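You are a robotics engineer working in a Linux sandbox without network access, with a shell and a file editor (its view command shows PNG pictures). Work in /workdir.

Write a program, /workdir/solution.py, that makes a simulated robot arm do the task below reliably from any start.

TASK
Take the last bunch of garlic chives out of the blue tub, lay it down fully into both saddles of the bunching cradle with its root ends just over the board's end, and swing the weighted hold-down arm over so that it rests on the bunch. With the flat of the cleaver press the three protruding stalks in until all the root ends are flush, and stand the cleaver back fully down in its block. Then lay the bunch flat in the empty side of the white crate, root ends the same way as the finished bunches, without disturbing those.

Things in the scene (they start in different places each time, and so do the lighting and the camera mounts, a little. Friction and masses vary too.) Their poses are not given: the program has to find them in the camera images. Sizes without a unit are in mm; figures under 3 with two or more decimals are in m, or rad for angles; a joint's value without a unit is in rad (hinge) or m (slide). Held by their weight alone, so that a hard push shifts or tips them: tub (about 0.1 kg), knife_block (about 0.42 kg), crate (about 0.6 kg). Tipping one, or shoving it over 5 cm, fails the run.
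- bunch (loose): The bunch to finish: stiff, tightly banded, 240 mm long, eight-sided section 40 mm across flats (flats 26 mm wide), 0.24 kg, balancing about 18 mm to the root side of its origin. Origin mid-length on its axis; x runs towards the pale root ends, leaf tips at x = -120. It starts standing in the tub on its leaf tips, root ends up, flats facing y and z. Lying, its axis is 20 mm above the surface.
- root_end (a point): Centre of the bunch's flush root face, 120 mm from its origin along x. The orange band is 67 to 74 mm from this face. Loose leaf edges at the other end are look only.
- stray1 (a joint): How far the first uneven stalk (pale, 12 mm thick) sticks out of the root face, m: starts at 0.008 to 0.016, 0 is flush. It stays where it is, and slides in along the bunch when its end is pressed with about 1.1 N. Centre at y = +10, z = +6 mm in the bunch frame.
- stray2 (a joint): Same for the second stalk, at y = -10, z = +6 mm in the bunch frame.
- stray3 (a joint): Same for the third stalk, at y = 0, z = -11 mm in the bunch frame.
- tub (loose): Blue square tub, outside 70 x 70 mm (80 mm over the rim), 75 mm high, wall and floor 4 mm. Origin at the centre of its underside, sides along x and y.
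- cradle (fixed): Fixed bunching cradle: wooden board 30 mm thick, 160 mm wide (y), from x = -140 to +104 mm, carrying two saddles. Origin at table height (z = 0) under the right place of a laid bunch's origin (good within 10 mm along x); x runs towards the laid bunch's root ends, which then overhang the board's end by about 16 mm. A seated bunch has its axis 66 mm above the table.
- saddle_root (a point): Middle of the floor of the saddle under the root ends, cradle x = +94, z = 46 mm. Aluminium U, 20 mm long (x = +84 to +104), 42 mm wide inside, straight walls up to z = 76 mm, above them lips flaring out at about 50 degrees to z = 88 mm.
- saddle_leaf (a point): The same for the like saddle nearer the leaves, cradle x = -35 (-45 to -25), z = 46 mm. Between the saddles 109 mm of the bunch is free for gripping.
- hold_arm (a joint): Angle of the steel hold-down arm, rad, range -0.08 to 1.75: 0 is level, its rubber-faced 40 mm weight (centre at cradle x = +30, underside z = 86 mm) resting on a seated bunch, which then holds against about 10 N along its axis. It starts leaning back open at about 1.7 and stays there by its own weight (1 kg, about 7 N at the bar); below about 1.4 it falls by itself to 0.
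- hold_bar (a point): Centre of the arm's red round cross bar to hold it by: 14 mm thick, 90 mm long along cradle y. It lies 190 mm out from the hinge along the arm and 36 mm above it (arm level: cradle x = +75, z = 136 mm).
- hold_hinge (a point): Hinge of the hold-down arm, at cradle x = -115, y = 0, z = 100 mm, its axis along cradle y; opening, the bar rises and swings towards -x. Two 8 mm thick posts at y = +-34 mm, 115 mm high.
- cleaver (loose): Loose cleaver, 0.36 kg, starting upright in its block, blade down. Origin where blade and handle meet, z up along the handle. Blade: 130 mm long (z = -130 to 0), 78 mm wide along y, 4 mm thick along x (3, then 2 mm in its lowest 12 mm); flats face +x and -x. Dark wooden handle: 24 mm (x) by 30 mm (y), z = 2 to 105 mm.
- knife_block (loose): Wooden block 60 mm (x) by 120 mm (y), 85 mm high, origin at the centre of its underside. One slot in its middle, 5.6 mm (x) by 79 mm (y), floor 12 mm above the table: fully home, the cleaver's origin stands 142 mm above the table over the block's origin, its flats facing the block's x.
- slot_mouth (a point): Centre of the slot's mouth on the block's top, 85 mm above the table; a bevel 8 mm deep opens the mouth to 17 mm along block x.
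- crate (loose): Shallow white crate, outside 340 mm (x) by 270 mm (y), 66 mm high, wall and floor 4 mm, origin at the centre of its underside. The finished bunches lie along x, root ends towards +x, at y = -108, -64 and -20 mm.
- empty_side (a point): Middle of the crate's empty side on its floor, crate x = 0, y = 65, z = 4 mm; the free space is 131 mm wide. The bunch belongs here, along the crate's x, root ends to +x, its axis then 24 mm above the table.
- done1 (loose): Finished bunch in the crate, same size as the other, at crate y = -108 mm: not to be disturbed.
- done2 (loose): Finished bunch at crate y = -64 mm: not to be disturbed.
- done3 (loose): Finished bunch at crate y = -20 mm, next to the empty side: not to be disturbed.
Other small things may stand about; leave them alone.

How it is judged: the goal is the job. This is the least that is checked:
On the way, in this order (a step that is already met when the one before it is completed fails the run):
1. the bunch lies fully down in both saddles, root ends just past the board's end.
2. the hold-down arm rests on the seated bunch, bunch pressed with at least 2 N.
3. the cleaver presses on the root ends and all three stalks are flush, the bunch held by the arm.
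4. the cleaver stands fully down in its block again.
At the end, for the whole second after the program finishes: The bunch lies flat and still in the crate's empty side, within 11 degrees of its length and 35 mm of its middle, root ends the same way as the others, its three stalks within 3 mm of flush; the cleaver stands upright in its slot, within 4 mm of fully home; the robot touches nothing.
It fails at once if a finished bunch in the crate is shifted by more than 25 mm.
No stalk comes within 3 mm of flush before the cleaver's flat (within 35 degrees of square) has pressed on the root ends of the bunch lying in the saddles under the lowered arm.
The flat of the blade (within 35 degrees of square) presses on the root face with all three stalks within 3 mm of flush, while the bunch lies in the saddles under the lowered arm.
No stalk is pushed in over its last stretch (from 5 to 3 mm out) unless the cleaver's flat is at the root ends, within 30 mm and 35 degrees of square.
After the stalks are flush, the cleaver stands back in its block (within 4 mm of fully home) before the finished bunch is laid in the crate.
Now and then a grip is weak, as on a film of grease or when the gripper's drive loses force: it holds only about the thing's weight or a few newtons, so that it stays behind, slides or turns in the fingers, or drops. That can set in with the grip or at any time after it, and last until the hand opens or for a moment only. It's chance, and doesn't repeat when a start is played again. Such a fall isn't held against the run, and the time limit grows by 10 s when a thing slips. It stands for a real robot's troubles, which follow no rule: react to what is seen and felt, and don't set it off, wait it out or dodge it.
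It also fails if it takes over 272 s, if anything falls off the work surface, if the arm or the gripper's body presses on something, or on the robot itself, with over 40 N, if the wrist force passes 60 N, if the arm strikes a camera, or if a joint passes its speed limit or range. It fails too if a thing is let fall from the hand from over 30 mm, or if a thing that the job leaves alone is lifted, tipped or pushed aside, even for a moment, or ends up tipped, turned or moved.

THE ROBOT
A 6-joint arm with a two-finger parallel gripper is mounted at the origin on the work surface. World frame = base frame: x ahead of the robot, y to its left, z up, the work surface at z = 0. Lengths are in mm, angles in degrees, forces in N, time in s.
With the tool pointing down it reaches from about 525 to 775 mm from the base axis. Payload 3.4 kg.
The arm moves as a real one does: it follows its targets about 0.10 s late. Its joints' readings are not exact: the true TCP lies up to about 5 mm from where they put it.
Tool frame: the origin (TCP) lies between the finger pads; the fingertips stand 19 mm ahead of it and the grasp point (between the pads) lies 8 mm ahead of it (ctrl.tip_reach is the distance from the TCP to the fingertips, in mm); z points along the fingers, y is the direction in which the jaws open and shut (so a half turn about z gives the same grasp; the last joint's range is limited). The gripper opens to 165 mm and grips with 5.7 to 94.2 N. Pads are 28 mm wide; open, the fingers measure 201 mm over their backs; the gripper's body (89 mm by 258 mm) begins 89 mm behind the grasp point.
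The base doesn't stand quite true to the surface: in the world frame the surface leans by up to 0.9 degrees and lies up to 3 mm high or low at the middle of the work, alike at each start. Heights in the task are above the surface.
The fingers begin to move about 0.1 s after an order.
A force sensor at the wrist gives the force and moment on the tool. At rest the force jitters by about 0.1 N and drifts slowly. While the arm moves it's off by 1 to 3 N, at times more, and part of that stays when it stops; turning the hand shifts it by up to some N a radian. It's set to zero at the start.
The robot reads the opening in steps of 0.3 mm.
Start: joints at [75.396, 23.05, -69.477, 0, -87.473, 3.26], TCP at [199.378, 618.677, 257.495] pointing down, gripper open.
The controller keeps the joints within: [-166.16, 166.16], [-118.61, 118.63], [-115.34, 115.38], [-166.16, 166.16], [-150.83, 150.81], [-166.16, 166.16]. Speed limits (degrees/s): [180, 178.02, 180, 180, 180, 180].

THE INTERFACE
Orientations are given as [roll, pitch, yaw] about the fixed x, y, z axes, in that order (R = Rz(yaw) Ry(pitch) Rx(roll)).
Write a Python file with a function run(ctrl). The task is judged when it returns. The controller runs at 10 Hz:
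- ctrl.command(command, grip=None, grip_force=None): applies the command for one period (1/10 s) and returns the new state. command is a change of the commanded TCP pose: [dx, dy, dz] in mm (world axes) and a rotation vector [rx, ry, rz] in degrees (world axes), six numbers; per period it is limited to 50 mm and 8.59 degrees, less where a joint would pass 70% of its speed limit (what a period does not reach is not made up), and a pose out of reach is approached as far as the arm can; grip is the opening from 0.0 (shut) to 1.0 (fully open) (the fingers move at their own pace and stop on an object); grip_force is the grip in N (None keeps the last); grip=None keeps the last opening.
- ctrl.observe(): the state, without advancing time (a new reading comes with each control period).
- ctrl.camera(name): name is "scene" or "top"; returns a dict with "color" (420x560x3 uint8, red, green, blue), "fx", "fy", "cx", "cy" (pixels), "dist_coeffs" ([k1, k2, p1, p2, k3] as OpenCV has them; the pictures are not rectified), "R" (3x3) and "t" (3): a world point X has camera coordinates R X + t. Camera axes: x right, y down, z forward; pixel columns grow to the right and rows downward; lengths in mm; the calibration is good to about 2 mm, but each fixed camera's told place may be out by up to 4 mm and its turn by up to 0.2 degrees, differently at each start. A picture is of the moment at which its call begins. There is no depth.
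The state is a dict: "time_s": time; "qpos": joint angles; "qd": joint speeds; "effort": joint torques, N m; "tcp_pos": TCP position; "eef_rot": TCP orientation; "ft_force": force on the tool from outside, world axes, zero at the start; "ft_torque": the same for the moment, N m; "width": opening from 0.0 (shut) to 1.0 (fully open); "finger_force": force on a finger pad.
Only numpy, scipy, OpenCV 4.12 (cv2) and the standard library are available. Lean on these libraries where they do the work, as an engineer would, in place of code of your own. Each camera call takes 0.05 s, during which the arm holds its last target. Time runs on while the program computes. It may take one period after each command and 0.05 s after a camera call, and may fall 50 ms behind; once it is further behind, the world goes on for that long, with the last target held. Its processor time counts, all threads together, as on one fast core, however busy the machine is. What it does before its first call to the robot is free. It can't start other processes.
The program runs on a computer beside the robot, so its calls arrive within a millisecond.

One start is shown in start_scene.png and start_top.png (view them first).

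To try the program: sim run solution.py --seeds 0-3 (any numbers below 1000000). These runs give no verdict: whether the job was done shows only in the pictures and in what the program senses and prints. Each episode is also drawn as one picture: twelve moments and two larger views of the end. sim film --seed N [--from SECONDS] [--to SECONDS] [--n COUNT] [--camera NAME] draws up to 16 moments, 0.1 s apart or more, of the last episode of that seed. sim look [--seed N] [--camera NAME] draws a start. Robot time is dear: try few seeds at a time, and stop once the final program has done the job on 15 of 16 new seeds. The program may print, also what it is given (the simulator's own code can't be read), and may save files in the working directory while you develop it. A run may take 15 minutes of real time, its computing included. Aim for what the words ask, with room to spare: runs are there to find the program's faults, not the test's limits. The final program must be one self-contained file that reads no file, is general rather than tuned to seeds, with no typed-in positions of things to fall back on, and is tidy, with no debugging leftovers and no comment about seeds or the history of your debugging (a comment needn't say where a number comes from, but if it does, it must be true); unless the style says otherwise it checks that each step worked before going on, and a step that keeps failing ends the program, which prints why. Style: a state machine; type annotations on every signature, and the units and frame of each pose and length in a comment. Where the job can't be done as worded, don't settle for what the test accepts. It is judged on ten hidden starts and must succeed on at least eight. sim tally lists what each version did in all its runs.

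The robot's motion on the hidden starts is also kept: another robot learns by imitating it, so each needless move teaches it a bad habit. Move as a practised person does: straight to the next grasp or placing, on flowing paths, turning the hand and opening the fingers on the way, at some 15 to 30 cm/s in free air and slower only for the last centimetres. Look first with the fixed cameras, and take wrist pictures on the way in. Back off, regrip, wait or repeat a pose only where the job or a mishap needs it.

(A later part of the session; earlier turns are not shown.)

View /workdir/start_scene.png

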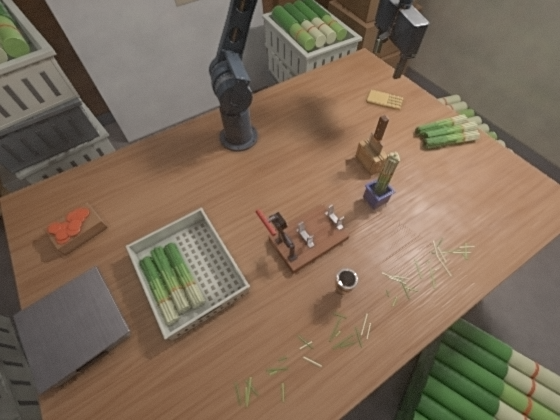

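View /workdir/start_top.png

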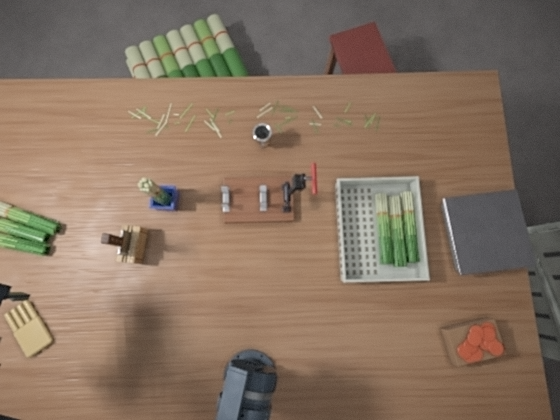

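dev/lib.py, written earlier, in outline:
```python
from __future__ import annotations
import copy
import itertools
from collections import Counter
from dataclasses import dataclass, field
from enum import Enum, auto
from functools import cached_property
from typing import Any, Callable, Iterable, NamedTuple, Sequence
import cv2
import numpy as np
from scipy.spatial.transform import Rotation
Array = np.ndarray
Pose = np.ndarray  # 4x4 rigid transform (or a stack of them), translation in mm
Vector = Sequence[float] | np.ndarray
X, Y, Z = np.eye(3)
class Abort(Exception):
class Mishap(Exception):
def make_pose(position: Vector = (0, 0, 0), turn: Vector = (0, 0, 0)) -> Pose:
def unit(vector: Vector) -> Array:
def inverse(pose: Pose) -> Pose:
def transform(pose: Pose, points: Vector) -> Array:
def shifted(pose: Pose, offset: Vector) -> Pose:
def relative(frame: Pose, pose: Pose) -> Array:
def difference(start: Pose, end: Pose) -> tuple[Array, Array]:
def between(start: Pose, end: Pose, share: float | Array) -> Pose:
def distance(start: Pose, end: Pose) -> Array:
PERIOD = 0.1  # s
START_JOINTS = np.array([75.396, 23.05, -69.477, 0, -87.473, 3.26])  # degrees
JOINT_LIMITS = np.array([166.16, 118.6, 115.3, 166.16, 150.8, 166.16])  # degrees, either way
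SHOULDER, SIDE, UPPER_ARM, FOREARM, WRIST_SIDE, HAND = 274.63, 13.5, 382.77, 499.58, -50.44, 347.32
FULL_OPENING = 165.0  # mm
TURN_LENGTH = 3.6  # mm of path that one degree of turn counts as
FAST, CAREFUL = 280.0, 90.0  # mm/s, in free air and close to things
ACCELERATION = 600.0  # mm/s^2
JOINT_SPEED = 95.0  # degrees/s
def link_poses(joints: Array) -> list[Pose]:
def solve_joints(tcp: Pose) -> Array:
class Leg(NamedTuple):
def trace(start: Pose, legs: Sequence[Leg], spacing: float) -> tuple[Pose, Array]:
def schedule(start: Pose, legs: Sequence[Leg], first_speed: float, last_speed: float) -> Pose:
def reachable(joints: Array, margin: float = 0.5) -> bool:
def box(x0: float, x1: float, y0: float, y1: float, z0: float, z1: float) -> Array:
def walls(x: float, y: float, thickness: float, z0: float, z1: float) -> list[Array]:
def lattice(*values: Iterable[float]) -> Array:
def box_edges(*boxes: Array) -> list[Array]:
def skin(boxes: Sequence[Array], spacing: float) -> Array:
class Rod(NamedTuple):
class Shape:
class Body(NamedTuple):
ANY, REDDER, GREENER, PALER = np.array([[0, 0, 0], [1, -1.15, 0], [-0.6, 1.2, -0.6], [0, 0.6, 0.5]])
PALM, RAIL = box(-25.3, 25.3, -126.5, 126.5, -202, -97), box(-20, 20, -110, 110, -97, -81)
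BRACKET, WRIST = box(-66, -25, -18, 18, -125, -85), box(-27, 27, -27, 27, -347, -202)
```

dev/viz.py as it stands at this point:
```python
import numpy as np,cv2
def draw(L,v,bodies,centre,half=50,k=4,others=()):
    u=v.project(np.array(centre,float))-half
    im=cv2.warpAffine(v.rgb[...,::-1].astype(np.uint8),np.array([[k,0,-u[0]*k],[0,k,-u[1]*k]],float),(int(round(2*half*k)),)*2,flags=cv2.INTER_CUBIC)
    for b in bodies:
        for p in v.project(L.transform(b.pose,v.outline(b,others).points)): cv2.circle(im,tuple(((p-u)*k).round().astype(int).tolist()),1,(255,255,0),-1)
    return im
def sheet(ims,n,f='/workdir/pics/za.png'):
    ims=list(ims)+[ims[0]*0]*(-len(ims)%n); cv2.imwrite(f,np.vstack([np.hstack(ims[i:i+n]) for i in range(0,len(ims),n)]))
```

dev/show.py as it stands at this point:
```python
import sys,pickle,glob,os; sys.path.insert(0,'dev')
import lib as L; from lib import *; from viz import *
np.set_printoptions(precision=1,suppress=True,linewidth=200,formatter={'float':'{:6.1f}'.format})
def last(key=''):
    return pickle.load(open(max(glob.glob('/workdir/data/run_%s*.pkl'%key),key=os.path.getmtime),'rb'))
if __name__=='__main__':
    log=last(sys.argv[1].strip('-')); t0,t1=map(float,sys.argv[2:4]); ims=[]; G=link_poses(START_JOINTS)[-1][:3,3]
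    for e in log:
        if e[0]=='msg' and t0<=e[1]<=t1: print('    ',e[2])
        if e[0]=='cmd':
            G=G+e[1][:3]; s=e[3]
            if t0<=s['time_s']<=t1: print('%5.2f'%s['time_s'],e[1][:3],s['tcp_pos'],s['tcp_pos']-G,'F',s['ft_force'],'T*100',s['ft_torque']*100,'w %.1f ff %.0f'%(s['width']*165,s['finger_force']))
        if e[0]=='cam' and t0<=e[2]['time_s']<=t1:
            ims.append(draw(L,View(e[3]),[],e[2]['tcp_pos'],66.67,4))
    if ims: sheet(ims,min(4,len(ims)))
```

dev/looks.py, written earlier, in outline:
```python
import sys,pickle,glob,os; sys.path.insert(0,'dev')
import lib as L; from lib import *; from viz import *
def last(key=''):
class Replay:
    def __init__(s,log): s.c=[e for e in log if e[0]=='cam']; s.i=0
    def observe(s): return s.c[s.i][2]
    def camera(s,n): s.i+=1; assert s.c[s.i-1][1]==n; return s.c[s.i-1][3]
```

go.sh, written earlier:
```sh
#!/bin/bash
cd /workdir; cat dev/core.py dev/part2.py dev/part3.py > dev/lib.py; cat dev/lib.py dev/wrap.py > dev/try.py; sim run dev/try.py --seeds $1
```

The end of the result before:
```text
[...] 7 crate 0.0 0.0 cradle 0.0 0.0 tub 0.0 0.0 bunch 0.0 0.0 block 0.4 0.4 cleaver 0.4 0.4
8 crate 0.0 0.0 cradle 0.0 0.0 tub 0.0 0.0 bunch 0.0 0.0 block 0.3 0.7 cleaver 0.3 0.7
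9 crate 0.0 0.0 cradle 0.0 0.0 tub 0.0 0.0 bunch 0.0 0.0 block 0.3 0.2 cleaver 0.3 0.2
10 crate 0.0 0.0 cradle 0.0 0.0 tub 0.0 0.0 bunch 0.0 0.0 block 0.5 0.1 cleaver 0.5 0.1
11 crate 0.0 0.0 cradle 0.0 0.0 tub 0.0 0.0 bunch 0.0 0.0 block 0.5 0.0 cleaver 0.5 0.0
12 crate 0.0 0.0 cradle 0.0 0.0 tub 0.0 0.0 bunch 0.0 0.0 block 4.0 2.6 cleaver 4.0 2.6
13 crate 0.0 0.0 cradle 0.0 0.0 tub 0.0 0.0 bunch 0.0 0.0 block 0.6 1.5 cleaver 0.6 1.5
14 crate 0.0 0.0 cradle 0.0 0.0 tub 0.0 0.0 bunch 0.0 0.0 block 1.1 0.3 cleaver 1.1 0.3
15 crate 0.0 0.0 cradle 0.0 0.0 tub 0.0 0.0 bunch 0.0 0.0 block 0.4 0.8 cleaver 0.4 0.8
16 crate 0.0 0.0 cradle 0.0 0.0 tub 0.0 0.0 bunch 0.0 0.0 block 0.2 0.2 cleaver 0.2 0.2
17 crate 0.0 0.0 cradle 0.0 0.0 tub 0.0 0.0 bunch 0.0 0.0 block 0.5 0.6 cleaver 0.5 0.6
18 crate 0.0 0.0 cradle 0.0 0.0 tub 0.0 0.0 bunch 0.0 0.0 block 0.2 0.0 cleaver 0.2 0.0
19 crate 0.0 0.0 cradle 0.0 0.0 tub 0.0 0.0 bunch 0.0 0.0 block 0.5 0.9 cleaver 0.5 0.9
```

```bash
cd /workdir; cat > dev/cmp2.py <<'E'
import sys,pickle; sys.path.insert(0,'dev')
import lib as A, lib_v2 as B, numpy as np
from viz import *
ims=[]
for i in (12,13,4):
  d=pickle.load(open('data/start_%02d.pkl'%i,'rb'))
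  for M in (A,B):
    vs=[M.View(d[n][0]) for n in ('top','scene')]; f=M.find_things(vs); print(i,f['block'].pose[:3,3].round(1),np.round(f['block'].shifts,1).tolist(),np.round(f['tub'].shifts,1).tolist())
    for v in vs: ims.append(draw(M,v,[M.Body(M.LOADED_BLOCK,f['block'].pose)],f['block'].middle,36,5.5))
sheet(ims,4)
E
python3 dev/cmp2.py
```

View /workdir/pics/za.png

```text
12 [ 4.213e+02  3.782e+02 -1.000e-01] [[-0.0, 1.1], [-0.9, 1.7]] [[-0.5, 0.5], [-0.8, 0.4]]
12 [ 4.193e+02  3.748e+02 -1.000e-01] [[-0.3, 0.7], [-0.1, 1.7]] [[-0.5, 0.5], [-0.8, 0.4]]
13 [643.1 259.6   2.5] [[-0.5, -0.2], [-0.5, -0.4]] [[-0.6, -0.2], [-0.7, -0.2]]
13 [643.6 259.9   2.5] [[-0.6, 0.4], [-0.6, -0.5]] [[-0.6, -0.2], [-0.7, -0.2]]
4 [616.6 290.3   2.1] [[0.7, -0.1], [-0.0, 0.3]] [[0.8, -0.5], [0.4, -0.9]]
4 [616.7 290.6   2.1] [[0.9, -0.1], [-0.0, 0.1]] [[0.8, -0.5], [0.4, -0.9]]
```

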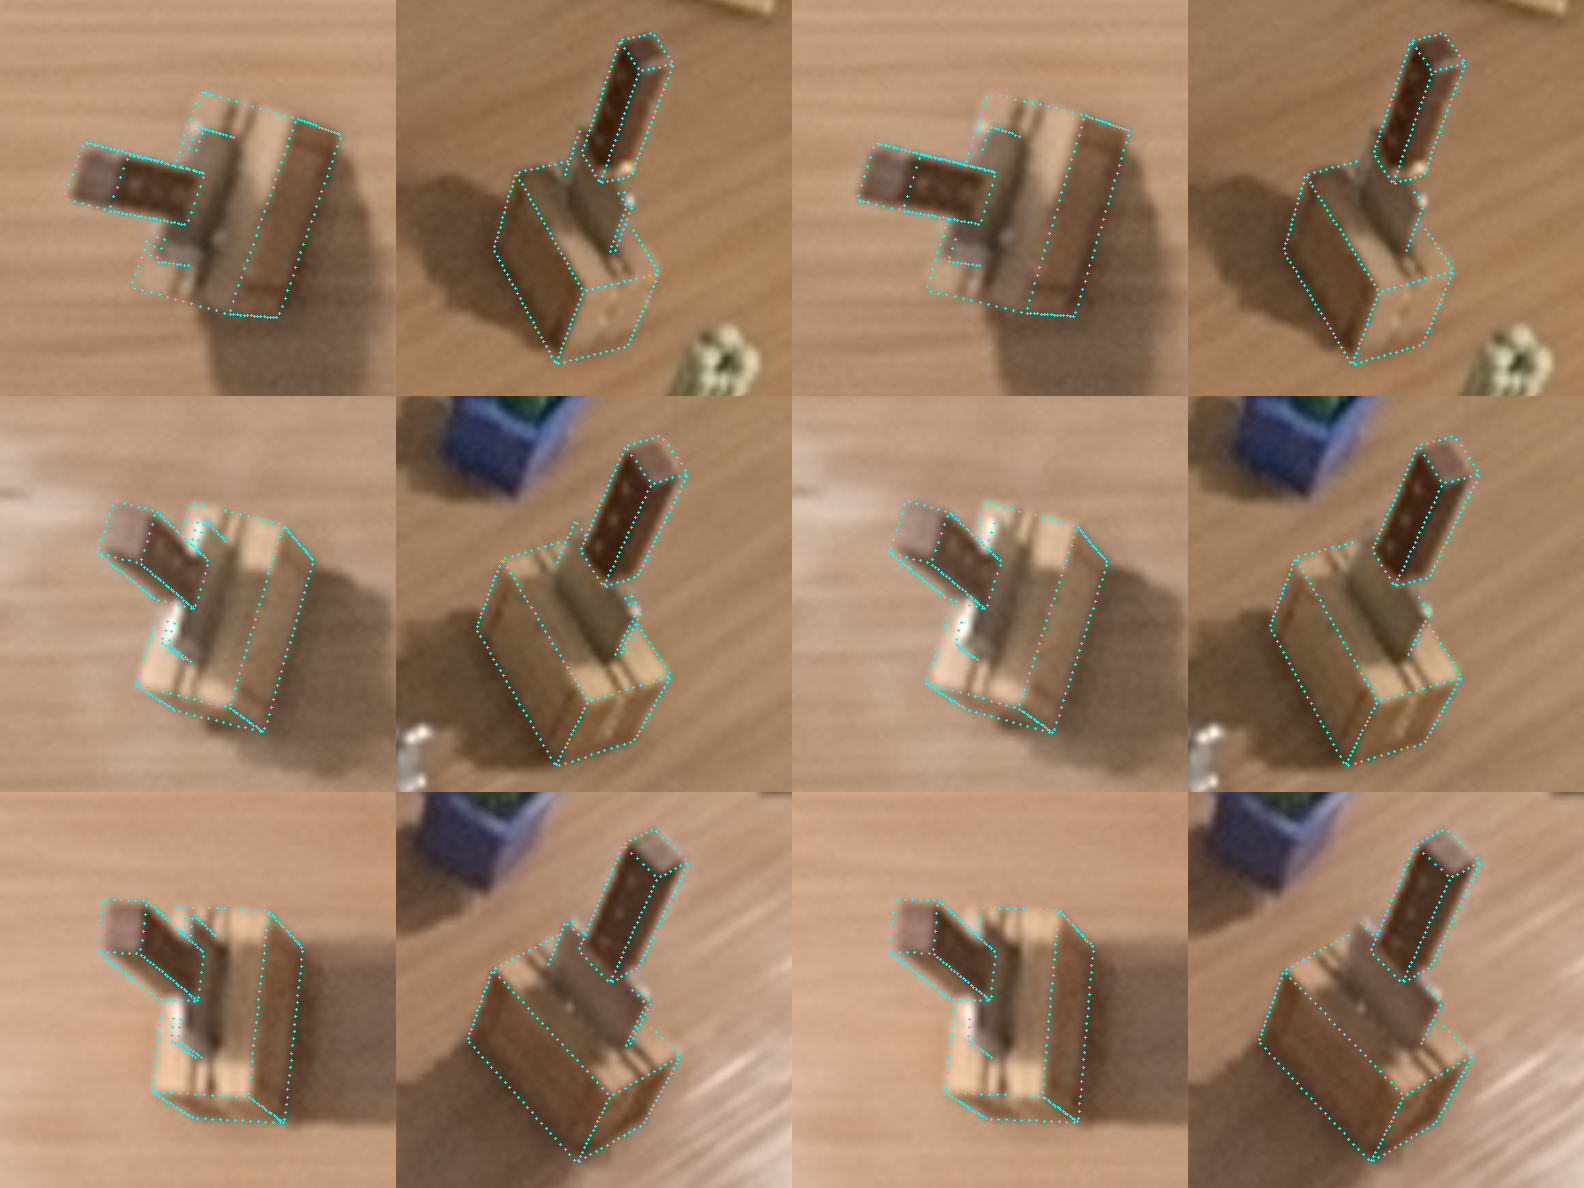

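```bash
cd /workdir; dev/go.sh 10,0,12 2>&1 | grep -v '== '
```

```text
seed 10: ran (48.92 s, 1.42 s of it while the program computed)
  peaks (forces smoothed over 0.04 s; joint_speed as a share of its limit): {'wrist_N': 25.65, 'joint_speed': 0.29}
  printed:
      0.0 choice 125 14.0 76.0 6
      5.2 close 40.1 44.9 [ 0.3 -0.5  1. ]
      5.9 inhand bunch 0.92 +0.00 [-1.9 -0.5  0.5] False
      9.0 inhand bunch 2.50 +0.00 [ 0.  -8.  -3.1] False
     10.9 sunk [21.1 -1.2  1.1] [ 0.3  0.4 -0.7] [ 7.1 -0.8  1.9]
     11.5 slid True 3.6 -1.8 -1.3 [-3.9  2.2  6.7]
     11.7 see_bunch 2.19 +0.05 [16.9 -2.5  0. ] [-0.   0.  -2.1]
     14.6 close 89.8 25.0 [-0.1  0.6  0.9]
     17.2 lowered True 1.2 [-1.6  2.6  9.5]
     17.4 choice 0 0 60.0 4
     21.2 close 23.9 78.8 [-0.3 -0.6  1.4]
     22.3 inhand cleaver 5.39 +0.00 [ 1.5 -1.6 -2.7] False
     22.3 drawn 39.5
     23.7 inhand cleaver 3.68 +-0.01 [ 5.6 -0.5 -0.7] False
     26.1 pressed True -1.8 -8.1
     27.8 inhand cleaver 5.02 +0.00 [-0.9 -1.8 -2.3] False
     29.1 entered 59.5 [ 1.1  0.4 -0.7]
     30.4 home True 2.4 [-0.4 -0.7  5.5]
     34.1 close 89.8 25.0 [ 0.4 -2.9  2.5]
     36.7 choice 1 0.0 76.0 6
     39.8 close 39.8 44.9 [-0.  -0.  -0.9]
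     40.6 inhand bunch 2.40 +0.03 [  0.  -15.3  -6.9] False
     44.5 inhand bunch 0.32 +0.06 [  7.9  27.3 -29.2] False
     46.3 packed True [ 0.4 -0.5  0.1]
     47.5 see_bunch 0.66 +0.02 [-10.    3.4   0. ] [-0.   0.  -4.6]
    log 110079
seed 0: ran (49.07 s, 1.37 s of it while the program computed)
  peaks (forces smoothed over 0.04 s; joint_speed as a share of its limit): {'wrist_N': 30.18, 'joint_speed': 0.38}
  printed:
      0.0 choice 63 0.0 76.0 6
      6.0 close 39.8 45.0 [0.5 0.1 0.3]
      6.7 inhand bunch 0.94 +0.00 [-5.6 -6.   6. ] False
      9.4 inhand bunch 2.67 +-0.00 [0.  3.8 1.9] False
     11.1 sunk [24.4 -0.2  3.5] [-0.  0. -0.] [ 1.6 -0.6  1.1]
     11.8 slid True 4.2 -0.7 0.8 [ 5.9  1.9 10.1]
     12.0 see_bunch 2.19 +0.09 [15.5  2.1  0. ] [-0.   0.   2.1]
     14.9 close 89.8 25.0 [-2.2 -2.6  2.2]
     17.7 lowered True 1.4 [-5.1  5.   1.9]
     17.9 choice 0 0 60.0 2
     21.8 close 23.6 79.1 [ 0.1 -0.1  0.7]
     22.9 inhand cleaver 5.67 +0.03 [-9.5  2.  -1. ] False
     22.9 drawn 43.2
     24.4 inhand cleaver 3.99 +-0.00 [4.4 0.  0. ] False
     26.5 pressed True 0.1 -6.5
     28.2 inhand cleaver 5.86 +-0.01 [-7.1  1.1 -1.2] False
     29.5 entered 59.5 [-0.2  0.6 -0.3]
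     31.1 home True -0.1 [-0.6 -0.8 13.1]
     34.4 close 89.8 25.0 [-0.3  0.6  0.5]
     37.0 choice 0 0.0 76.0 6
     40.1 close 39.8 45.0 [-0.3  0.1  0.1]
     40.8 inhand bunch 2.50 +-0.00 [ 0.5 -0.1 -0.8] False
     44.7 inhand bunch 1.28 +0.04 [-2.4 19.1  7.4] False
     46.5 packed True [-0.1 -0.3  0.1]
     47.7 see_bunch 0.77 +0.08 [-18.8   8.6   0. ] [0.  0.  0.6]
    log 89370
seed 12: ran (53.2 s, 1.7 s of it while the program computed)
  peaks (forces smoothed over 0.04 s; joint_speed as a share of its limit): {'wrist_N': 36.73, 'joint_speed': 0.32}
  printed:
      0.0 choice 63 0.0 76.0 6
      6.3 close 40.4 44.8 [ 0.4 -1.4  2.4]
      7.0 inhand bunch 0.97 +0.00 [-5.5 -1.2 -0.7] False
      9.3 inhand bunch 2.65 +0.01 [1.5 3.3 4.3] False
     11.0 sunk [24.8  1.1  3.4] [ 0.   0.  -0.1] [-4.9 -0.1  1.8]
     12.4 slid True -1.2 1.4 -2.0 [-7.7  3.6 10.3]
     12.6 see_bunch 2.16 +0.17 [19.5  0.   0. ] [-0. -0. -0.]
    SEAT_BUNCH: the bunch does not lie in the saddles as it should
     15.2 see_arm 0.78 100.0
     15.2 see_shove tub 2.68 +-0.00 [0.9 0.8 0. ] [-0.   0.   0.6]
     15.2 see_shove block 1.34 +-0.00 [-1.4  0.3 -0. ] [-0.  0.  1.]
     15.2 see_shove crate 3.42 +-0.01 [0.6 0.9 0. ] [0. 0. 0.]
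     15.2 search 0.91 [575.4  27.6  78.4] (np.float64(84.5121050590536), np.float64(-10.686525058184484))
     15.2 search [572.6  19.2  66.2] 63.6 84.3 -3.4
     18.4 close 89.8 25.0 [-0.   0.9  0.3]
     21.5 lowered True -0.3 [-3.1  2.4  6.4]
     21.7 choice 0 0 60.0 4
     25.5 close 23.6 79.8 [0.3 0.  0.5]
     26.6 inhand cleaver 3.56 +0.00 [-1.5  2.5  0. ] False
     26.6 drawn 38.6
     28.4 inhand cleaver 2.66 +0.25 [-2.5  7.2  1.9] False
     30.1 pressed True 4.9 -8.4
     32.2 inhand cleaver 3.49 +0.00 [ 4.1  3.  -0.7] False
     33.5 entered 59.5 [-0.3 -0.3 -0. ]
     35.0 home True 0.1 [-1.2 -1.7  7.9]
     38.7 close 89.8 25.0 [-8.5  0.7  8.8]
     41.3 choice 1 0.0 76.0 6
     44.4 close 39.8 45.0 [ 0.  -0.1  1.2]
     45.2 inhand bunch 2.57 +0.02 [1.6 5.7 4.3] False
     48.9 inhand bunch 0.70 +0.01 [ 3.4  7.  -3.1] False
     50.6 packed True [0.2 0.3 0.2]
     51.8 see_bunch 0.62 +0.06 [-23.1  -3.3   0. ] [-0.   0.   0.9]
    log 94673
seed 0 drawn, picture: /workdir/pics/film_47_0.png
seed 10 drawn, picture: /workdir/pics/film_47_10.png
seed 12 drawn, picture: /workdir/pics/film_47_12.png
3 run
```

```bash
cd /workdir; python3 dev/show.py 94673 9.2 12.8; python3 dev/show.py 89370 10.6 12.2; cat > dev/peaks.py <<'E'
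import sys; sys.path.insert(0,'dev')
from looks import *
for key in sys.argv[1:]:
    log=last(key); st='';pk={}; prev=None; bias=np.zeros(3); n=0
    for e in log:
        if e[0]=='msg' and e[2].startswith('=='): n+=1; st='%d%s@%.0f'%(n,e[2][3:9],e[1]); f0=None
        if e[0]=='cmd':
            s=e[3]
            if s['finger_force']<1 : bias=s['ft_force'].copy(); pk.setdefault(st,(0,0))
            f=np.linalg.norm(s['ft_force']-bias)
            if f>pk.get(st,(0,0))[0]: pk[st]=(f,s['time_s'])
    print(key,' '.join('%s %.0f(%.1f)'%(k,*v) for k,v in pk.items()))
E
python3 dev/peaks.py 94673 89370 110079
```

```text
 9.23 [  -0.7   -2.3   -7.7] [ 579.3   78.8  151.8] [  -0.6    6.1   11.7] F [   2.6    0.4   -2.8] T*100 [  68.3    3.9    1.5] w 40.4 ff 45
 9.33 [  -0.2   -0.9   -6.1] [ 579.1   76.0  143.8] [  -0.6    4.2    9.8] F [   2.5    0.6   -3.0] T*100 [  73.1    4.8    1.8] w 40.4 ff 45
     fix top [585.1 128.7 251.4] [-0.2 -0. ] 3.6 101
     fix scene [584.7 128.1 247.7] [0.1 2. ] 2.7 102
       corrected [-1.8  1.7 -0. ] [-4.8  1.4 -0.1]
       corrected [-4.9  0.6 -0.1] [-4.6  3.1 -0.1]
       corrected [-2.7  2.2 -0. ] [-7.2  2.9 -0.1]
       corrected [-3.3 -0.  -0. ] [-2.3 -0.9 -0. ]
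       corrected [-3.3 -0.  -0. ] [-2.3 -0.9 -0. ]
     inhand bunch 2.65 +0.01 [1.5 3.3 4.3] False
 9.53 [   0.1   -0.2   -6.9] [ 579.9   73.0  136.2] [   0.1    1.4    9.2] F [   2.7    0.4   -2.6] T*100 [  69.8    8.9    0.3] w 40.4 ff 45
 9.63 [   0.1   -0.3   -8.3] [ 581.3   73.0  132.1] [   1.4    1.7   13.4] F [   3.4    0.6   -1.2] T*100 [  68.8    6.4    2.9] w 40.4 ff 45
 9.73 [   0.1   -0.2   -6.6] [ 580.9   72.6  122.9] [   1.0    1.5   10.8] F [   3.3    0.5   -2.7] T*100 [  73.9    6.8    2.7] w 40.4 ff 45
 9.83 [   0.0   -0.1   -4.2] [ 579.9   72.0  114.0] [  -0.0    1.1    6.0] F [   2.8    1.1   -3.2] T*100 [  75.6   10.1    1.8] w 40.4 ff 45
 9.93 [   0.0   -0.0   -3.0] [ 579.6   71.7  108.4] [  -0.4    0.8    3.5] F [   2.5    0.8   -2.9] T*100 [  75.6    7.2    0.8] w 40.4 ff 45
10.03 [   0.0   -0.0   -3.0] [ 579.8   71.7  105.0] [  -0.2    0.8    3.1] F [   3.0    0.5   -2.7] T*100 [  73.8    7.9    2.6] w 40.4 ff 45
10.13 [   0.0   -0.0   -3.0] [ 580.0   71.7  102.1] [  -0.0    0.8    3.1] F [   3.0    0.8   -3.0] T*100 [  72.6    8.1    2.8] w 40.4 ff 45
10.23 [   0.0   -0.0   -3.0] [ 580.0   71.7   99.0] [  -0.0    0.9    3.1] F [   3.1    0.6   -3.2] T*100 [  73.7    7.5    2.2] w 40.4 ff 45
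10.33 [   0.0   -0.0   -3.0] [ 579.8   71.6   95.9] [  -0.3    0.8    3.0] F [   2.1    0.7   -2.9] T*100 [  72.0   33.5  -20.9] w 40.4 ff 45
10.43 [   0.0   -0.0   -3.0] [ 579.6   71.7   92.6] [  -0.5    0.9    2.7] F [   1.6    0.9   -2.5] T*100 [  71.3   34.5  -22.0] w 40.4 ff 45
10.53 [   0.0   -0.0   -3.0] [ 579.6   71.9   89.5] [  -0.6    1.0    2.6] F [   1.0    0.9   -2.1] T*100 [  70.5   39.9  -28.3] w 40.4 ff 45
10.63 [   0.0   -0.0   -3.0] [ 579.6   71.8   86.6] [  -0.6    1.0    2.6] F [  -0.3    1.2   -2.1] T*100 [  72.8   70.1  -55.6] w 40.4 ff 45
10.73 [  -0.1    0.0   -2.3] [ 579.4   71.6   83.7] [  -0.7    0.7    2.0] F [  -1.0    0.7   -1.8] T*100 [  66.0   79.5  -60.0] w 40.4 ff 45
10.83 [  -0.2    0.0   -1.2] [ 579.3   71.6   81.5] [  -0.5    0.8    1.0] F [  -0.6    1.1   -1.9] T*100 [  68.1   86.0  -60.4] w 40.4 ff 45
10.93 [  -0.1    0.0   -1.0] [ 579.3   71.7   80.2] [  -0.5    0.8    0.7] F [  -1.7    1.0   -1.8] T*100 [  68.5   93.8  -59.2] w 40.4 ff 45
11.03 [  -0.3    0.0   -1.0] [ 579.3   71.7   79.3] [  -0.2    0.8    0.9] F [  -2.0    1.0   -1.5] T*100 [  68.2  101.2  -57.3] w 40.4 ff 45
     sunk [24.8  1.1  3.4] [ 0.   0.  -0.1] [-4.9 -0.1  1.8]
11.13 [  -0.3   -2.7    0.0] [ 579.2   71.7   78.3] [   0.0    3.5   -0.1] F [  -0.8    2.3   -1.6] T*100 [  85.0   80.6  -48.4] w 40.4 ff 45
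11.23 [  -0.6   -5.5    0.0] [ 578.8   69.0   76.7] [   0.2    6.2   -1.8] F [  -0.1    2.2   -1.9] T*100 [  93.1   65.8  -28.1] w 40.4 ff 45
11.33 [  -0.6   -6.2    0.0] [ 578.0   62.7   74.3] [   0.0    6.1   -4.2] F [   1.1    2.2   -1.3] T*100 [  83.5   30.4  -23.2] w 40.4 ff 45
11.43 [  -0.6   -5.5    0.0] [ 577.3   56.0   74.7] [  -0.1    5.0   -3.8] F [   2.1    0.9   -2.6] T*100 [  77.7   21.2   -2.5] w 40.4 ff 45
11.53 [  -0.3   -2.9    0.0] [ 576.8   50.6   76.0] [  -0.3    2.5   -2.5] F [   2.1    0.6   -2.5] T*100 [  73.6   27.5   -0.5] w 40.4 ff 45
11.63 [  -0.2   -1.9    0.0] [ 576.6   47.5   77.2] [  -0.3    1.3   -1.3] F [   1.2    1.1   -2.6] T*100 [  79.1   40.9   -2.9] w 40.4 ff 45
11.73 [   0.0   -0.0   -2.0] [ 576.5   46.1   77.6] [  -0.4   -0.1    1.1] F [  -0.1    1.5   -2.0] T*100 [  81.3   61.0  -14.3] w 40.4 ff 45
11.83 [  -0.1    0.0   -1.0] [ 576.4   46.0   76.9] [  -0.3   -0.2    1.4] F [  -1.2    1.0   -1.8] T*100 [  71.7   82.5  -32.8] w 40.4 ff 45
11.93 [  -0.2    0.0   -1.0] [ 576.4   46.0   76.3] [  -0.1   -0.2    1.8] F [  -1.8    1.3   -1.6] T*100 [  68.7   95.9  -44.1] w 40.4 ff 45
12.03 [  -0.3    0.0   -1.0] [ 576.4   46.1   75.8] [   0.2   -0.2    2.3] F [  -2.4    1.2   -1.4] T*100 [  71.0  107.5  -51.2] w 40.4 ff 45
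12.13 [  -0.3    0.0   -1.0] [ 576.4   46.1   75.1] [   0.5   -0.3    2.6] F [  -1.9    1.3   -1.5] T*100 [  71.9  102.1  -47.6] w 40.4 ff 45
12.23 [  -0.3    0.0   -1.0] [ 576.4   46.0   74.4] [   0.7   -0.3    3.0] F [  -2.2    1.2   -1.8] T*100 [  72.9  100.8  -44.9] w 40.4 ff 45
12.33 [  -0.3    0.0   -1.0] [ 576.3   46.0   74.1] [   1.0   -0.4    3.6] F [  -3.5    3.7    3.9] T*100 [  57.4  128.8  -51.3] w 40.4 ff 45
12.43 [   0.0    0.0    0.0] [ 576.4   45.8   74.0] [   1.0   -0.5    3.5] F [  -4.9    4.6    7.0] T*100 [  46.5  152.4  -61.2] w 40.4 ff 45
     slid True -1.2 1.4 -2.0 [-7.7  3.6 10.3]
12.53 [   0.0    0.0    0.0] [ 576.4   45.9   74.0] [   1.0   -0.5    3.6] F [  -4.9    4.8    7.1] T*100 [  42.7  157.4  -61.9] w 40.4 ff 45
12.63 [   0.0    0.0    0.0] [ 578.1   46.1   73.9] [   2.7   -0.3    3.4] F [   2.6    1.0   -0.6] T*100 [  51.6   11.6    2.3] w 56.6 ff 0
     fix top [581.9 100.5 180.8] [-0.2 -0.1] 3.4 101
     fix scene [581.9 100.4 180.8] [0.4 1.6] 2.9 102
       corrected [-1.8  1.4 -0. ] [-4.7  0.6 -0. ]
       corrected [-2.7  1.9 -0. ] [-7.1  1.7 -0.1]
       corrected [-3.3 -0.2 -0. ] [-2. -2. -0.]
       corrected [-3.3 -0.2 -0. ] [-2. -2. -0.]
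     see_bunch 2.16 +0.17 [19.5  0.   0. ] [-0. -0. -0.]
     == RECOVER
10.62 [   0.0   -0.0   -3.0] [ 602.5   28.2   90.0] [   0.2    0.2    3.0] F [  -0.1  -15.7    1.6] T*100 [  20.4  -34.0   -7.2] w 39.8 ff 45
10.72 [   0.0   -0.0   -3.0] [ 602.6   28.2   87.0] [   0.2    0.2    3.0] F [  -0.0  -15.8    1.7] T*100 [  18.9  -39.4   -6.5] w 39.8 ff 45
10.82 [   0.1   -0.0   -2.2] [ 602.6   28.2   84.1] [   0.2    0.2    2.3] F [   0.1  -16.1    1.5] T*100 [  18.0  -47.9   -5.3] w 39.8 ff 45
10.93 [   0.1   -0.0   -1.2] [ 602.6   28.3   81.8] [   0.1    0.3    1.3] F [   0.6  -15.8    1.3] T*100 [  17.6  -54.1   -3.4] w 39.8 ff 45
11.03 [   0.1   -0.0   -1.0] [ 602.6   28.3   80.6] [   0.1    0.3    1.0] F [   0.5  -15.7    1.7] T*100 [  16.7  -51.1   -3.4] w 39.8 ff 45
11.12 [   0.1   -0.0   -1.0] [ 602.6   28.3   79.6] [  -0.0    0.4    1.0] F [  -0.1  -15.7    1.5] T*100 [  17.6  -43.3   -5.4] w 39.8 ff 45
     sunk [24.4 -0.2  3.5] [-0.  0. -0.] [ 1.6 -0.6  1.1]
11.22 [  -0.4   -2.6    0.0] [ 602.7   28.4   78.6] [   0.4    3.0    0.1] F [   1.0  -15.8    1.9] T*100 [  11.8  -62.9   -1.0] w 39.8 ff 45
11.32 [  -0.8   -5.3    0.0] [ 602.6   27.9   77.4] [   1.2    7.9   -1.2] F [   3.9  -14.4    2.2] T*100 [  32.7 -134.3   12.3] w 39.8 ff 45
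11.43 [  -0.9   -6.1    0.0] [ 602.3   23.7   76.7] [   1.7    9.7   -1.9] F [   1.8  -12.2   16.1] T*100 [ -37.1  -76.9   -1.5] w 39.8 ff 45
11.53 [  -0.8   -5.4    0.5] [ 601.5   18.3   76.7] [   1.8    9.7   -2.3] F [   1.2  -11.9   16.2] T*100 [ -34.7  -72.8   -2.5] w 39.8 ff 45
11.62 [  -0.4   -2.8    0.5] [ 600.7   13.3   76.8] [   1.5    7.5   -2.8] F [   2.4  -12.9   13.9] T*100 [ -22.7 -101.1   -1.0] w 39.8 ff 45
11.72 [  -0.3   -1.9    0.4] [ 600.2   10.1   76.8] [   1.2    6.2   -3.1] F [   3.9  -13.2   11.7] T*100 [ -10.7 -123.6    1.5] w 39.8 ff 45
11.82 [   0.0    0.0    0.0] [ 599.9    8.3   76.8] [   1.0    4.4   -3.1] F [   4.2  -13.3   10.5] T*100 [  -6.1 -136.3    1.8] w 39.8 ff 45
     slid True 4.2 -0.7 0.8 [ 5.9  1.9 10.1]
11.93 [   0.0    0.0    0.0] [ 599.9    8.0   76.8] [   0.9    4.1   -3.1] F [   4.2  -13.0   10.6] T*100 [  -6.9 -134.3   -1.2] w 39.8 ff 45
12.03 [   0.0    0.0    0.0] [ 598.2    7.4   75.6] [  -0.7    3.5   -4.3] F [  -1.7  -15.2    3.1] T*100 [   8.2   -3.4  -14.0] w 56.0 ff 0
     fix top [605.7  62.1 182.1] [-0.1 -1.2] 3.4 100
     fix scene [605.4  61.3 181.8] [-0.2 -0.8] 3.7 102
       corrected [-0.8  1.  -0. ] [-0.7 -2.1 -0. ]
       corrected [-0.1 -0.9  0. ] [-0.4 -2.5  0. ]
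       corrected [-1.4 -1.2 -0. ] [ 0.1 -1.8  0. ]
       corrected [-1.4 -1.2 -0. ] [ 0.1 -1.8  0. ]
     see_bunch 2.19 +0.09 [15.5  2.1  0. ] [-0.   0.   2.1]
     == LOWER_ARM
94673 2TAKE_B@0 5(6.6) 3SEAT_B@7 10(12.5) 4RECOVE@13 0(0.0) 5LOWER_@15 40(18.7) 6TAKE_C@22 5(25.9) 7PRESS_@27 9(30.1) 8SHEATH@30 9(30.2) 9RAISE_@35 26(40.2) 10TAKE_B@41 12(44.6) 11PACK_B@45 6(50.6)
89370 2TAKE_B@0 4(6.2) 3SEAT_B@7 23(11.5) 4LOWER_@12 32(16.1) 5TAKE_C@18 5(22.1) 6PRESS_@23 6(26.5) 7SHEATH@27 10(31.2) 8RAISE_@31 26(35.9) 9TAKE_B@37 14(40.3) 10PACK_B@41 15(46.6)
110079 2TAKE_B@0 7(5.3) 3SEAT_B@6 16(10.6) 4LOWER_@12 26(15.9) 5TAKE_C@17 5(21.5) 6PRESS_@22 9(26.1) 7SHEATH@26 8(26.2) 8RAISE_@31 26(35.6) 9TAKE_B@37 11(40.1) 10PACK_B@41 9(46.4)
```

```bash
cd /workdir; python3 dev/show.py 94673 17.9 21.8; python3 dev/show.py 89370 14.6 17.9
```

```text
17.90 [   0.0   -0.0   -3.8] [ 552.2 -156.9  293.9] [  -0.6    0.0    3.9] F [   2.9    1.0   -0.3] T*100 [  -6.8   13.5    7.8] w 120.0 ff 0
18.00 [   0.0   -0.0   -2.2] [ 552.5 -157.0  289.9] [  -0.4   -0.0    2.1] F [   3.1    0.9    0.5] T*100 [  -7.1   12.1    7.4] w 120.0 ff 0
18.10 [   0.0    0.0    0.0] [ 552.7 -157.0  287.9] [  -0.2   -0.1    0.2] F [   2.7    1.1   -0.1] T*100 [  -7.1   13.1    7.6] w 120.0 ff 0
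18.20 [   0.0    0.0    0.0] [ 552.8 -157.0  287.7] [  -0.1   -0.1   -0.0] F [   2.8    1.2    0.2] T*100 [  -6.9   12.2    8.2] w 103.8 ff 0
18.30 [   0.0    0.0    0.0] [ 552.9 -157.1  287.7] [   0.1   -0.1   -0.0] F [   3.0    1.8    1.0] T*100 [   7.4   49.2    5.5] w 89.8 ff 25
18.40 [   0.1   -0.0    0.0] [ 552.9 -157.0  287.7] [   0.0   -0.1   -0.0] F [   3.0    1.8    0.8] T*100 [   6.9   44.4    5.5] w 89.8 ff 25
     close 89.8 25.0 [-0.   0.9  0.3]
18.50 [   0.3    2.7    0.9] [ 552.9 -157.0  287.7] [  -0.3   -2.8   -0.9] F [   2.9    1.7    0.7] T*100 [   8.3   45.1    5.5] w 89.8 ff 25
18.60 [   0.8    8.1    2.5] [ 553.1 -156.1  288.0] [  -0.9  -10.0   -3.1] F [ -10.4   -6.2   16.5] T*100 [-174.7  325.4   84.6] w 89.8 ff 25
18.70 [   1.0   13.4    4.2] [ 553.5 -152.2  289.2] [  -1.6  -19.5   -6.2] F [  -9.2  -14.7   34.7] T*100 [-363.5  301.8   97.0] w 89.8 ff 25
18.80 [   1.3   15.6    4.3] [ 554.6 -140.2  292.6] [  -1.7  -23.0   -7.1] F [  -7.7   -9.1   29.9] T*100 [-269.5  274.7   31.0] w 89.8 ff 25
18.90 [   1.4   16.1    2.7] [ 556.2 -124.2  296.0] [  -1.6  -23.1   -6.3] F [  -7.3   -5.6   26.6] T*100 [-179.9  241.9   -3.4] w 89.8 ff 25
19.00 [   1.5   16.3    1.2] [ 557.9 -107.3  298.2] [  -1.4  -22.5   -5.3] F [  -7.0   -1.7   21.1] T*100 [ -97.8  234.1  -10.5] w 89.8 ff 25
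19.10 [   1.5   16.4   -0.4] [ 559.7  -90.2  299.0] [  -1.1  -21.9   -4.1] F [ -10.3    0.8    9.8] T*100 [ -33.3  272.5  -12.4] w 89.8 ff 25
19.20 [   1.4   16.3   -2.4] [ 561.4  -73.3  298.3] [  -0.8  -21.3   -2.4] F [  -4.9    2.7    6.0] T*100 [ -17.6  155.2  -11.0] w 89.8 ff 25
19.30 [   1.6   16.0   -3.8] [ 563.1  -56.5  296.3] [  -0.6  -20.4   -0.6] F [   6.1    0.7    2.5] T*100 [ -29.9  -53.1   -1.3] w 89.8 ff 25
19.40 [   1.7   15.6   -5.3] [ 564.9  -38.9  292.4] [  -0.5  -18.4    0.9] F [  11.3   -0.6   -5.7] T*100 [ -57.1 -118.8  -13.3] w 89.8 ff 25
19.50 [   1.8   15.0   -6.7] [ 566.6  -22.8  287.5] [  -0.6  -17.3    2.7] F [  15.4   -5.6  -17.5] T*100 [-153.8 -191.8   -4.6] w 89.8 ff 25
19.60 [   1.9   14.4   -8.4] [ 568.1   -8.4  281.8] [  -1.1  -17.2    5.4] F [  18.7   -9.7  -24.3] T*100 [-250.8 -243.5    7.5] w 89.8 ff 25
19.70 [   2.0   13.4   -9.9] [ 569.6    5.8  274.9] [  -1.5  -16.5    8.3] F [  13.1   -7.4  -17.4] T*100 [-206.2 -190.3    1.8] w 89.8 ff 25
19.80 [   1.7   12.7  -10.8] [ 571.2   19.6  266.4] [  -1.7  -15.4   10.7] F [   8.6   -4.7  -11.0] T*100 [-130.2 -102.2   -6.0] w 89.8 ff 25
19.90 [   1.5   12.0  -11.6] [ 572.6   32.8  256.6] [  -1.7  -14.2   12.5] F [   5.9   -0.7   -6.8] T*100 [ -68.8  -39.8   -9.0] w 89.8 ff 25
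20.00 [   1.3   10.9  -12.5] [ 574.1   45.4  245.4] [  -1.5  -12.5   13.7] F [   3.7    1.7   -4.1] T*100 [ -18.3    3.4  -12.0] w 89.8 ff 25
20.10 [   1.2    9.9  -13.2] [ 575.5   57.4  232.6] [  -1.3  -10.4   14.1] F [   1.9    2.8   -3.5] T*100 [  -5.6    9.5  -13.5] w 89.8 ff 25
20.20 [   1.1    8.7  -14.0] [ 576.8   68.3  218.6] [  -1.1   -8.2   14.1] F [   2.6    3.9   -2.5] T*100 [  33.9   17.2   -6.1] w 89.8 ff 25
20.30 [   0.9    7.4  -14.7] [ 577.9   77.5  204.2] [  -0.8   -6.4   14.3] F [   1.9    5.3   -1.7] T*100 [  68.2   22.5   -3.9] w 89.8 ff 25
20.40 [   0.7    5.6  -13.5] [ 578.8   85.2  189.5] [  -0.7   -4.4   13.1] F [   3.0    6.8   -2.3] T*100 [ 102.7   13.5   -1.2] w 89.8 ff 25
20.50 [   0.5    3.9  -11.2] [ 579.6   90.9  175.8] [  -0.4   -2.5   10.7] F [   4.9    7.2   -3.0] T*100 [  97.1   -6.9    1.2] w 89.8 ff 25
20.60 [   0.3    2.5   -8.7] [ 580.1   94.8  164.5] [  -0.2   -1.1    8.1] F [   4.9    6.3   -4.2] T*100 [  84.3  -25.6    3.8] w 89.8 ff 25
20.70 [   0.2    1.6   -6.0] [ 580.5   97.3  155.7] [  -0.1   -0.3    5.3] F [   5.1    4.6   -4.7] T*100 [  68.4  -37.8    6.5] w 89.8 ff 25
20.80 [   0.1    0.9   -3.4] [ 580.7   98.6  149.8] [  -0.0    0.3    2.7] F [   6.3    4.8   -4.9] T*100 [  64.8  -58.9   15.0] w 89.8 ff 25
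20.90 [   0.0    0.3   -1.5] [ 580.8   99.3  146.7] [   0.1    0.7    1.1] F [   6.1    5.3   -4.7] T*100 [  69.3  -55.3   21.6] w 89.8 ff 25
21.00 [   0.0    0.2   -1.0] [ 580.9   99.6  145.2] [   0.1    0.8    0.6] F [   5.8    5.6   -4.2] T*100 [  73.4  -33.8   23.8] w 89.8 ff 25
21.10 [   0.0    0.2   -1.0] [ 580.9   99.8  144.3] [   0.1    0.8    0.7] F [   5.3    5.7   -4.0] T*100 [  76.0  -24.5   22.9] w 89.8 ff 25
21.20 [   0.0    0.2   -1.0] [ 580.9  100.0  143.3] [   0.1    0.8    0.7] F [   5.3    5.6   -4.2] T*100 [  76.8  -24.9   21.5] w 89.8 ff 25
21.30 [   0.0    0.2   -1.0] [ 581.0  100.1  142.4] [   0.1    0.7    0.7] F [   5.2    5.5   -4.2] T*100 [  75.1  -27.7   20.7] w 89.8 ff 25
21.40 [   0.0    0.2   -1.0] [ 581.0  100.2  142.3] [   0.1    0.6    1.6] F [   2.5    3.9    4.0] T*100 [  32.6   23.1   27.5] w 89.8 ff 25
21.50 [   0.0    0.0    0.0] [ 581.0  100.2  142.2] [   0.1    0.6    1.5] F [  -0.1    3.3    6.9] T*100 [  24.4   92.2   36.0] w 89.8 ff 25
     lowered True -0.3 [-3.1  2.4  6.4]
21.60 [   0.0    0.0    0.0] [ 580.9  100.2  142.2] [   0.0    0.6    1.5] F [   1.2    3.8    9.3] T*100 [  33.4   65.5   39.0] w 89.8 ff 25
21.70 [   0.0    0.0    0.0] [ 580.9  100.2  141.0] [   0.0    0.6    0.3] F [   2.8    1.1    0.4] T*100 [  -4.3   11.7    7.8] w 106.0 ff 0
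     == TAKE_CLEAVER
     choice 0 0 60.0 4
21.80 [  -0.0    0.0    3.3] [ 580.6  100.0  140.4] [  -0.2    0.5   -3.6] F [   3.0    1.0    0.4] T*100 [  -5.6   10.2    7.9] w 114.5 ff 0
14.62 [   0.0    0.0    0.0] [ 565.4 -198.7  289.3] [  -0.3   -0.3    1.3] F [  -1.8  -16.1   -0.3] T*100 [ -55.0    7.6  -15.4] w 120.0 ff 0
14.72 [   0.0    0.0    0.0] [ 565.5 -198.8  289.1] [  -0.2   -0.3    1.0] F [  -1.8  -15.9    0.1] T*100 [ -55.0    7.1  -15.5] w 103.8 ff 0
14.82 [   0.0    0.0    0.0] [ 566.6 -198.9  289.0] [   0.9   -0.5    1.0] F [  -4.9  -18.1    1.9] T*100 [ -79.8  201.1    7.7] w 89.8 ff 25
14.93 [   1.0   -0.2    0.0] [ 566.7 -199.0  289.0] [  -0.0   -0.3    1.0] F [  -3.9  -18.3    2.4] T*100 [ -91.7  177.9    6.7] w 89.8 ff 25
     close 89.8 25.0 [-2.2 -2.6  2.2]
15.03 [   0.4    2.7    1.0] [ 566.7 -198.9  289.0] [  -0.5   -3.0   -0.0] F [  -4.1  -18.3    2.5] T*100 [ -90.4  179.1    6.7] w 89.8 ff 25
15.12 [   1.2    7.9    2.9] [ 566.7 -198.2  289.2] [  -1.6  -10.1   -2.7] F [  -3.3  -23.3   11.8] T*100 [-214.7  116.5   96.9] w 89.8 ff 25
15.22 [   2.0   13.2    4.4] [ 567.7 -191.9  291.3] [  -2.6  -17.0   -5.0] F [ -10.5  -27.0   24.4] T*100 [-327.1  173.7   88.1] w 89.8 ff 25
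15.32 [   2.3   15.7    4.0] [ 569.6 -179.6  294.8] [  -3.0  -20.4   -5.6] F [ -10.7  -24.1   22.0] T*100 [-263.1  180.7   21.1] w 89.8 ff 25
15.43 [   2.3   16.0    2.4] [ 571.9 -163.7  298.1] [  -3.0  -20.5   -4.6] F [  -8.4  -20.5   19.0] T*100 [-184.9  167.2  -17.5] w 89.8 ff 25
15.53 [   2.4   16.3    0.9] [ 574.5 -146.9  300.2] [  -2.9  -20.0   -3.4] F [ -11.7  -17.2    8.5] T*100 [-108.9  198.0  -28.3] w 89.8 ff 25
15.62 [   2.3   16.3   -0.9] [ 577.0 -130.0  300.9] [  -2.6  -19.4   -1.9] F [ -12.7  -15.1    5.4] T*100 [ -68.8  256.6  -26.1] w 89.8 ff 25
15.72 [   2.3   16.2   -2.5] [ 579.5 -113.4  300.0] [  -2.4  -18.9   -0.1] F [   4.0  -17.3   -1.1] T*100 [-115.5 -131.3  -24.0] w 89.8 ff 25
15.82 [   2.6   15.8   -3.9] [ 582.1  -96.3  297.7] [  -2.4  -17.7    1.4] F [   2.7  -16.8   -1.9] T*100 [-101.6  -68.6  -31.1] w 89.8 ff 25
15.93 [   2.5   15.5   -5.3] [ 584.8  -79.1  293.7] [  -2.2  -16.0    2.7] F [   4.7  -17.3   -6.5] T*100 [-114.9 -100.4  -45.1] w 89.8 ff 25
16.02 [   2.5   14.9   -6.8] [ 587.2  -63.2  288.6] [  -2.2  -14.9    4.3] F [   8.1  -22.3  -15.0] T*100 [-202.5 -153.4  -32.8] w 89.8 ff 25
16.12 [   2.6   14.3   -8.3] [ 589.5  -48.7  282.6] [  -2.5  -14.7    6.6] F [  12.2  -27.9  -25.7] T*100 [-336.2 -207.7  -18.2] w 89.8 ff 25
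16.23 [   2.6   13.3  -10.0] [ 591.6  -34.9  275.6] [  -3.0  -14.3    9.6] F [   9.3  -27.1  -20.5] T*100 [-319.4 -187.4  -19.3] w 89.8 ff 25
16.32 [   2.4   12.5  -10.9] [ 593.9  -21.4  267.2] [  -3.2  -13.3   12.0] F [   4.9  -23.5  -13.7] T*100 [-247.4 -113.4  -28.3] w 89.8 ff 25
16.43 [   2.1   11.8  -11.7] [ 595.9   -8.5  257.3] [  -3.2  -12.2   13.8] F [   0.6  -21.7   -9.4] T*100 [-187.2  -54.5  -31.9] w 89.8 ff 25
16.52 [   1.8   10.8  -12.5] [ 597.9    3.7  246.2] [  -3.0  -10.8   15.3] F [  -0.8  -18.0   -6.5] T*100 [-141.5   -8.9  -31.2] w 89.8 ff 25
16.62 [   1.7    9.8  -13.3] [ 599.9   15.4  233.5] [  -2.7   -8.9   15.9] F [  -3.8  -14.4   -4.3] T*100 [ -52.6   43.6  -38.8] w 89.8 ff 25
16.73 [   1.5    8.7  -14.0] [ 601.7   26.2  219.2] [  -2.4   -6.8   15.5] F [  -5.6  -10.2   -2.3] T*100 [  22.3   78.6  -41.5] w 89.8 ff 25
16.82 [   1.3    7.4  -14.7] [ 603.3   35.5  204.2] [  -2.1   -4.9   15.2] F [  -4.3  -10.4   -1.8] T*100 [  26.0   70.1  -34.5] w 89.8 ff 25
16.93 [   1.0    5.6  -13.5] [ 604.6   43.0  189.5] [  -1.8   -3.1   14.0] F [  -3.6  -11.7   -3.7] T*100 [  18.1   62.3  -25.3] w 89.8 ff 25
17.02 [   0.7    3.8  -11.2] [ 605.7   48.6  175.6] [  -1.4   -1.2   11.4] F [  -3.8  -10.9   -3.0] T*100 [  26.7   45.4  -21.8] w 89.8 ff 25
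17.12 [   0.5    2.4   -8.7] [ 606.4   52.3  164.2] [  -1.2    0.1    8.7] F [  -3.5  -10.5   -3.0] T*100 [  32.1   40.5  -16.2] w 89.8 ff 25
17.23 [   0.3    1.6   -5.9] [ 606.8   54.7  155.4] [  -1.0    0.9    5.8] F [  -3.0  -11.4   -4.9] T*100 [  27.9   35.2  -13.6] w 89.8 ff 25
17.32 [   0.2    0.9   -3.4] [ 607.1   56.0  149.3] [  -0.9    1.4    3.1] F [  -3.5  -11.4   -5.0] T*100 [  16.1   31.2   -6.3] w 89.8 ff 25
17.43 [   0.1    0.3   -1.5] [ 607.3   56.7  146.0] [  -0.8    1.8    1.2] F [  -4.0   -9.9   -4.9] T*100 [  55.8   50.1  -13.7] w 89.8 ff 25
17.52 [   0.0    0.2   -1.0] [ 607.3   57.0  144.3] [  -0.8    1.9    0.6] F [  -4.1   -9.9   -4.8] T*100 [  54.4   61.1  -13.5] w 89.8 ff 25
17.62 [   0.0    0.2   -1.0] [ 607.3   57.0  144.3] [  -0.8    1.8    1.5] F [  -6.6  -12.0    3.0] T*100 [  15.3  111.0   -7.3] w 89.8 ff 25
17.73 [   0.0    0.0    0.0] [ 607.3   57.0  144.3] [  -0.8    1.7    1.5] F [  -6.8  -10.7    2.1] T*100 [  43.3  124.4  -13.9] w 89.8 ff 25
     lowered True 1.4 [-5.1  5.   1.9]
17.82 [   0.0    0.0    0.0] [ 607.3   57.0  144.3] [  -0.8    1.8    1.5] F [  -9.4  -11.3    3.9] T*100 [  35.1  196.2  -15.4] w 89.8 ff 25
```

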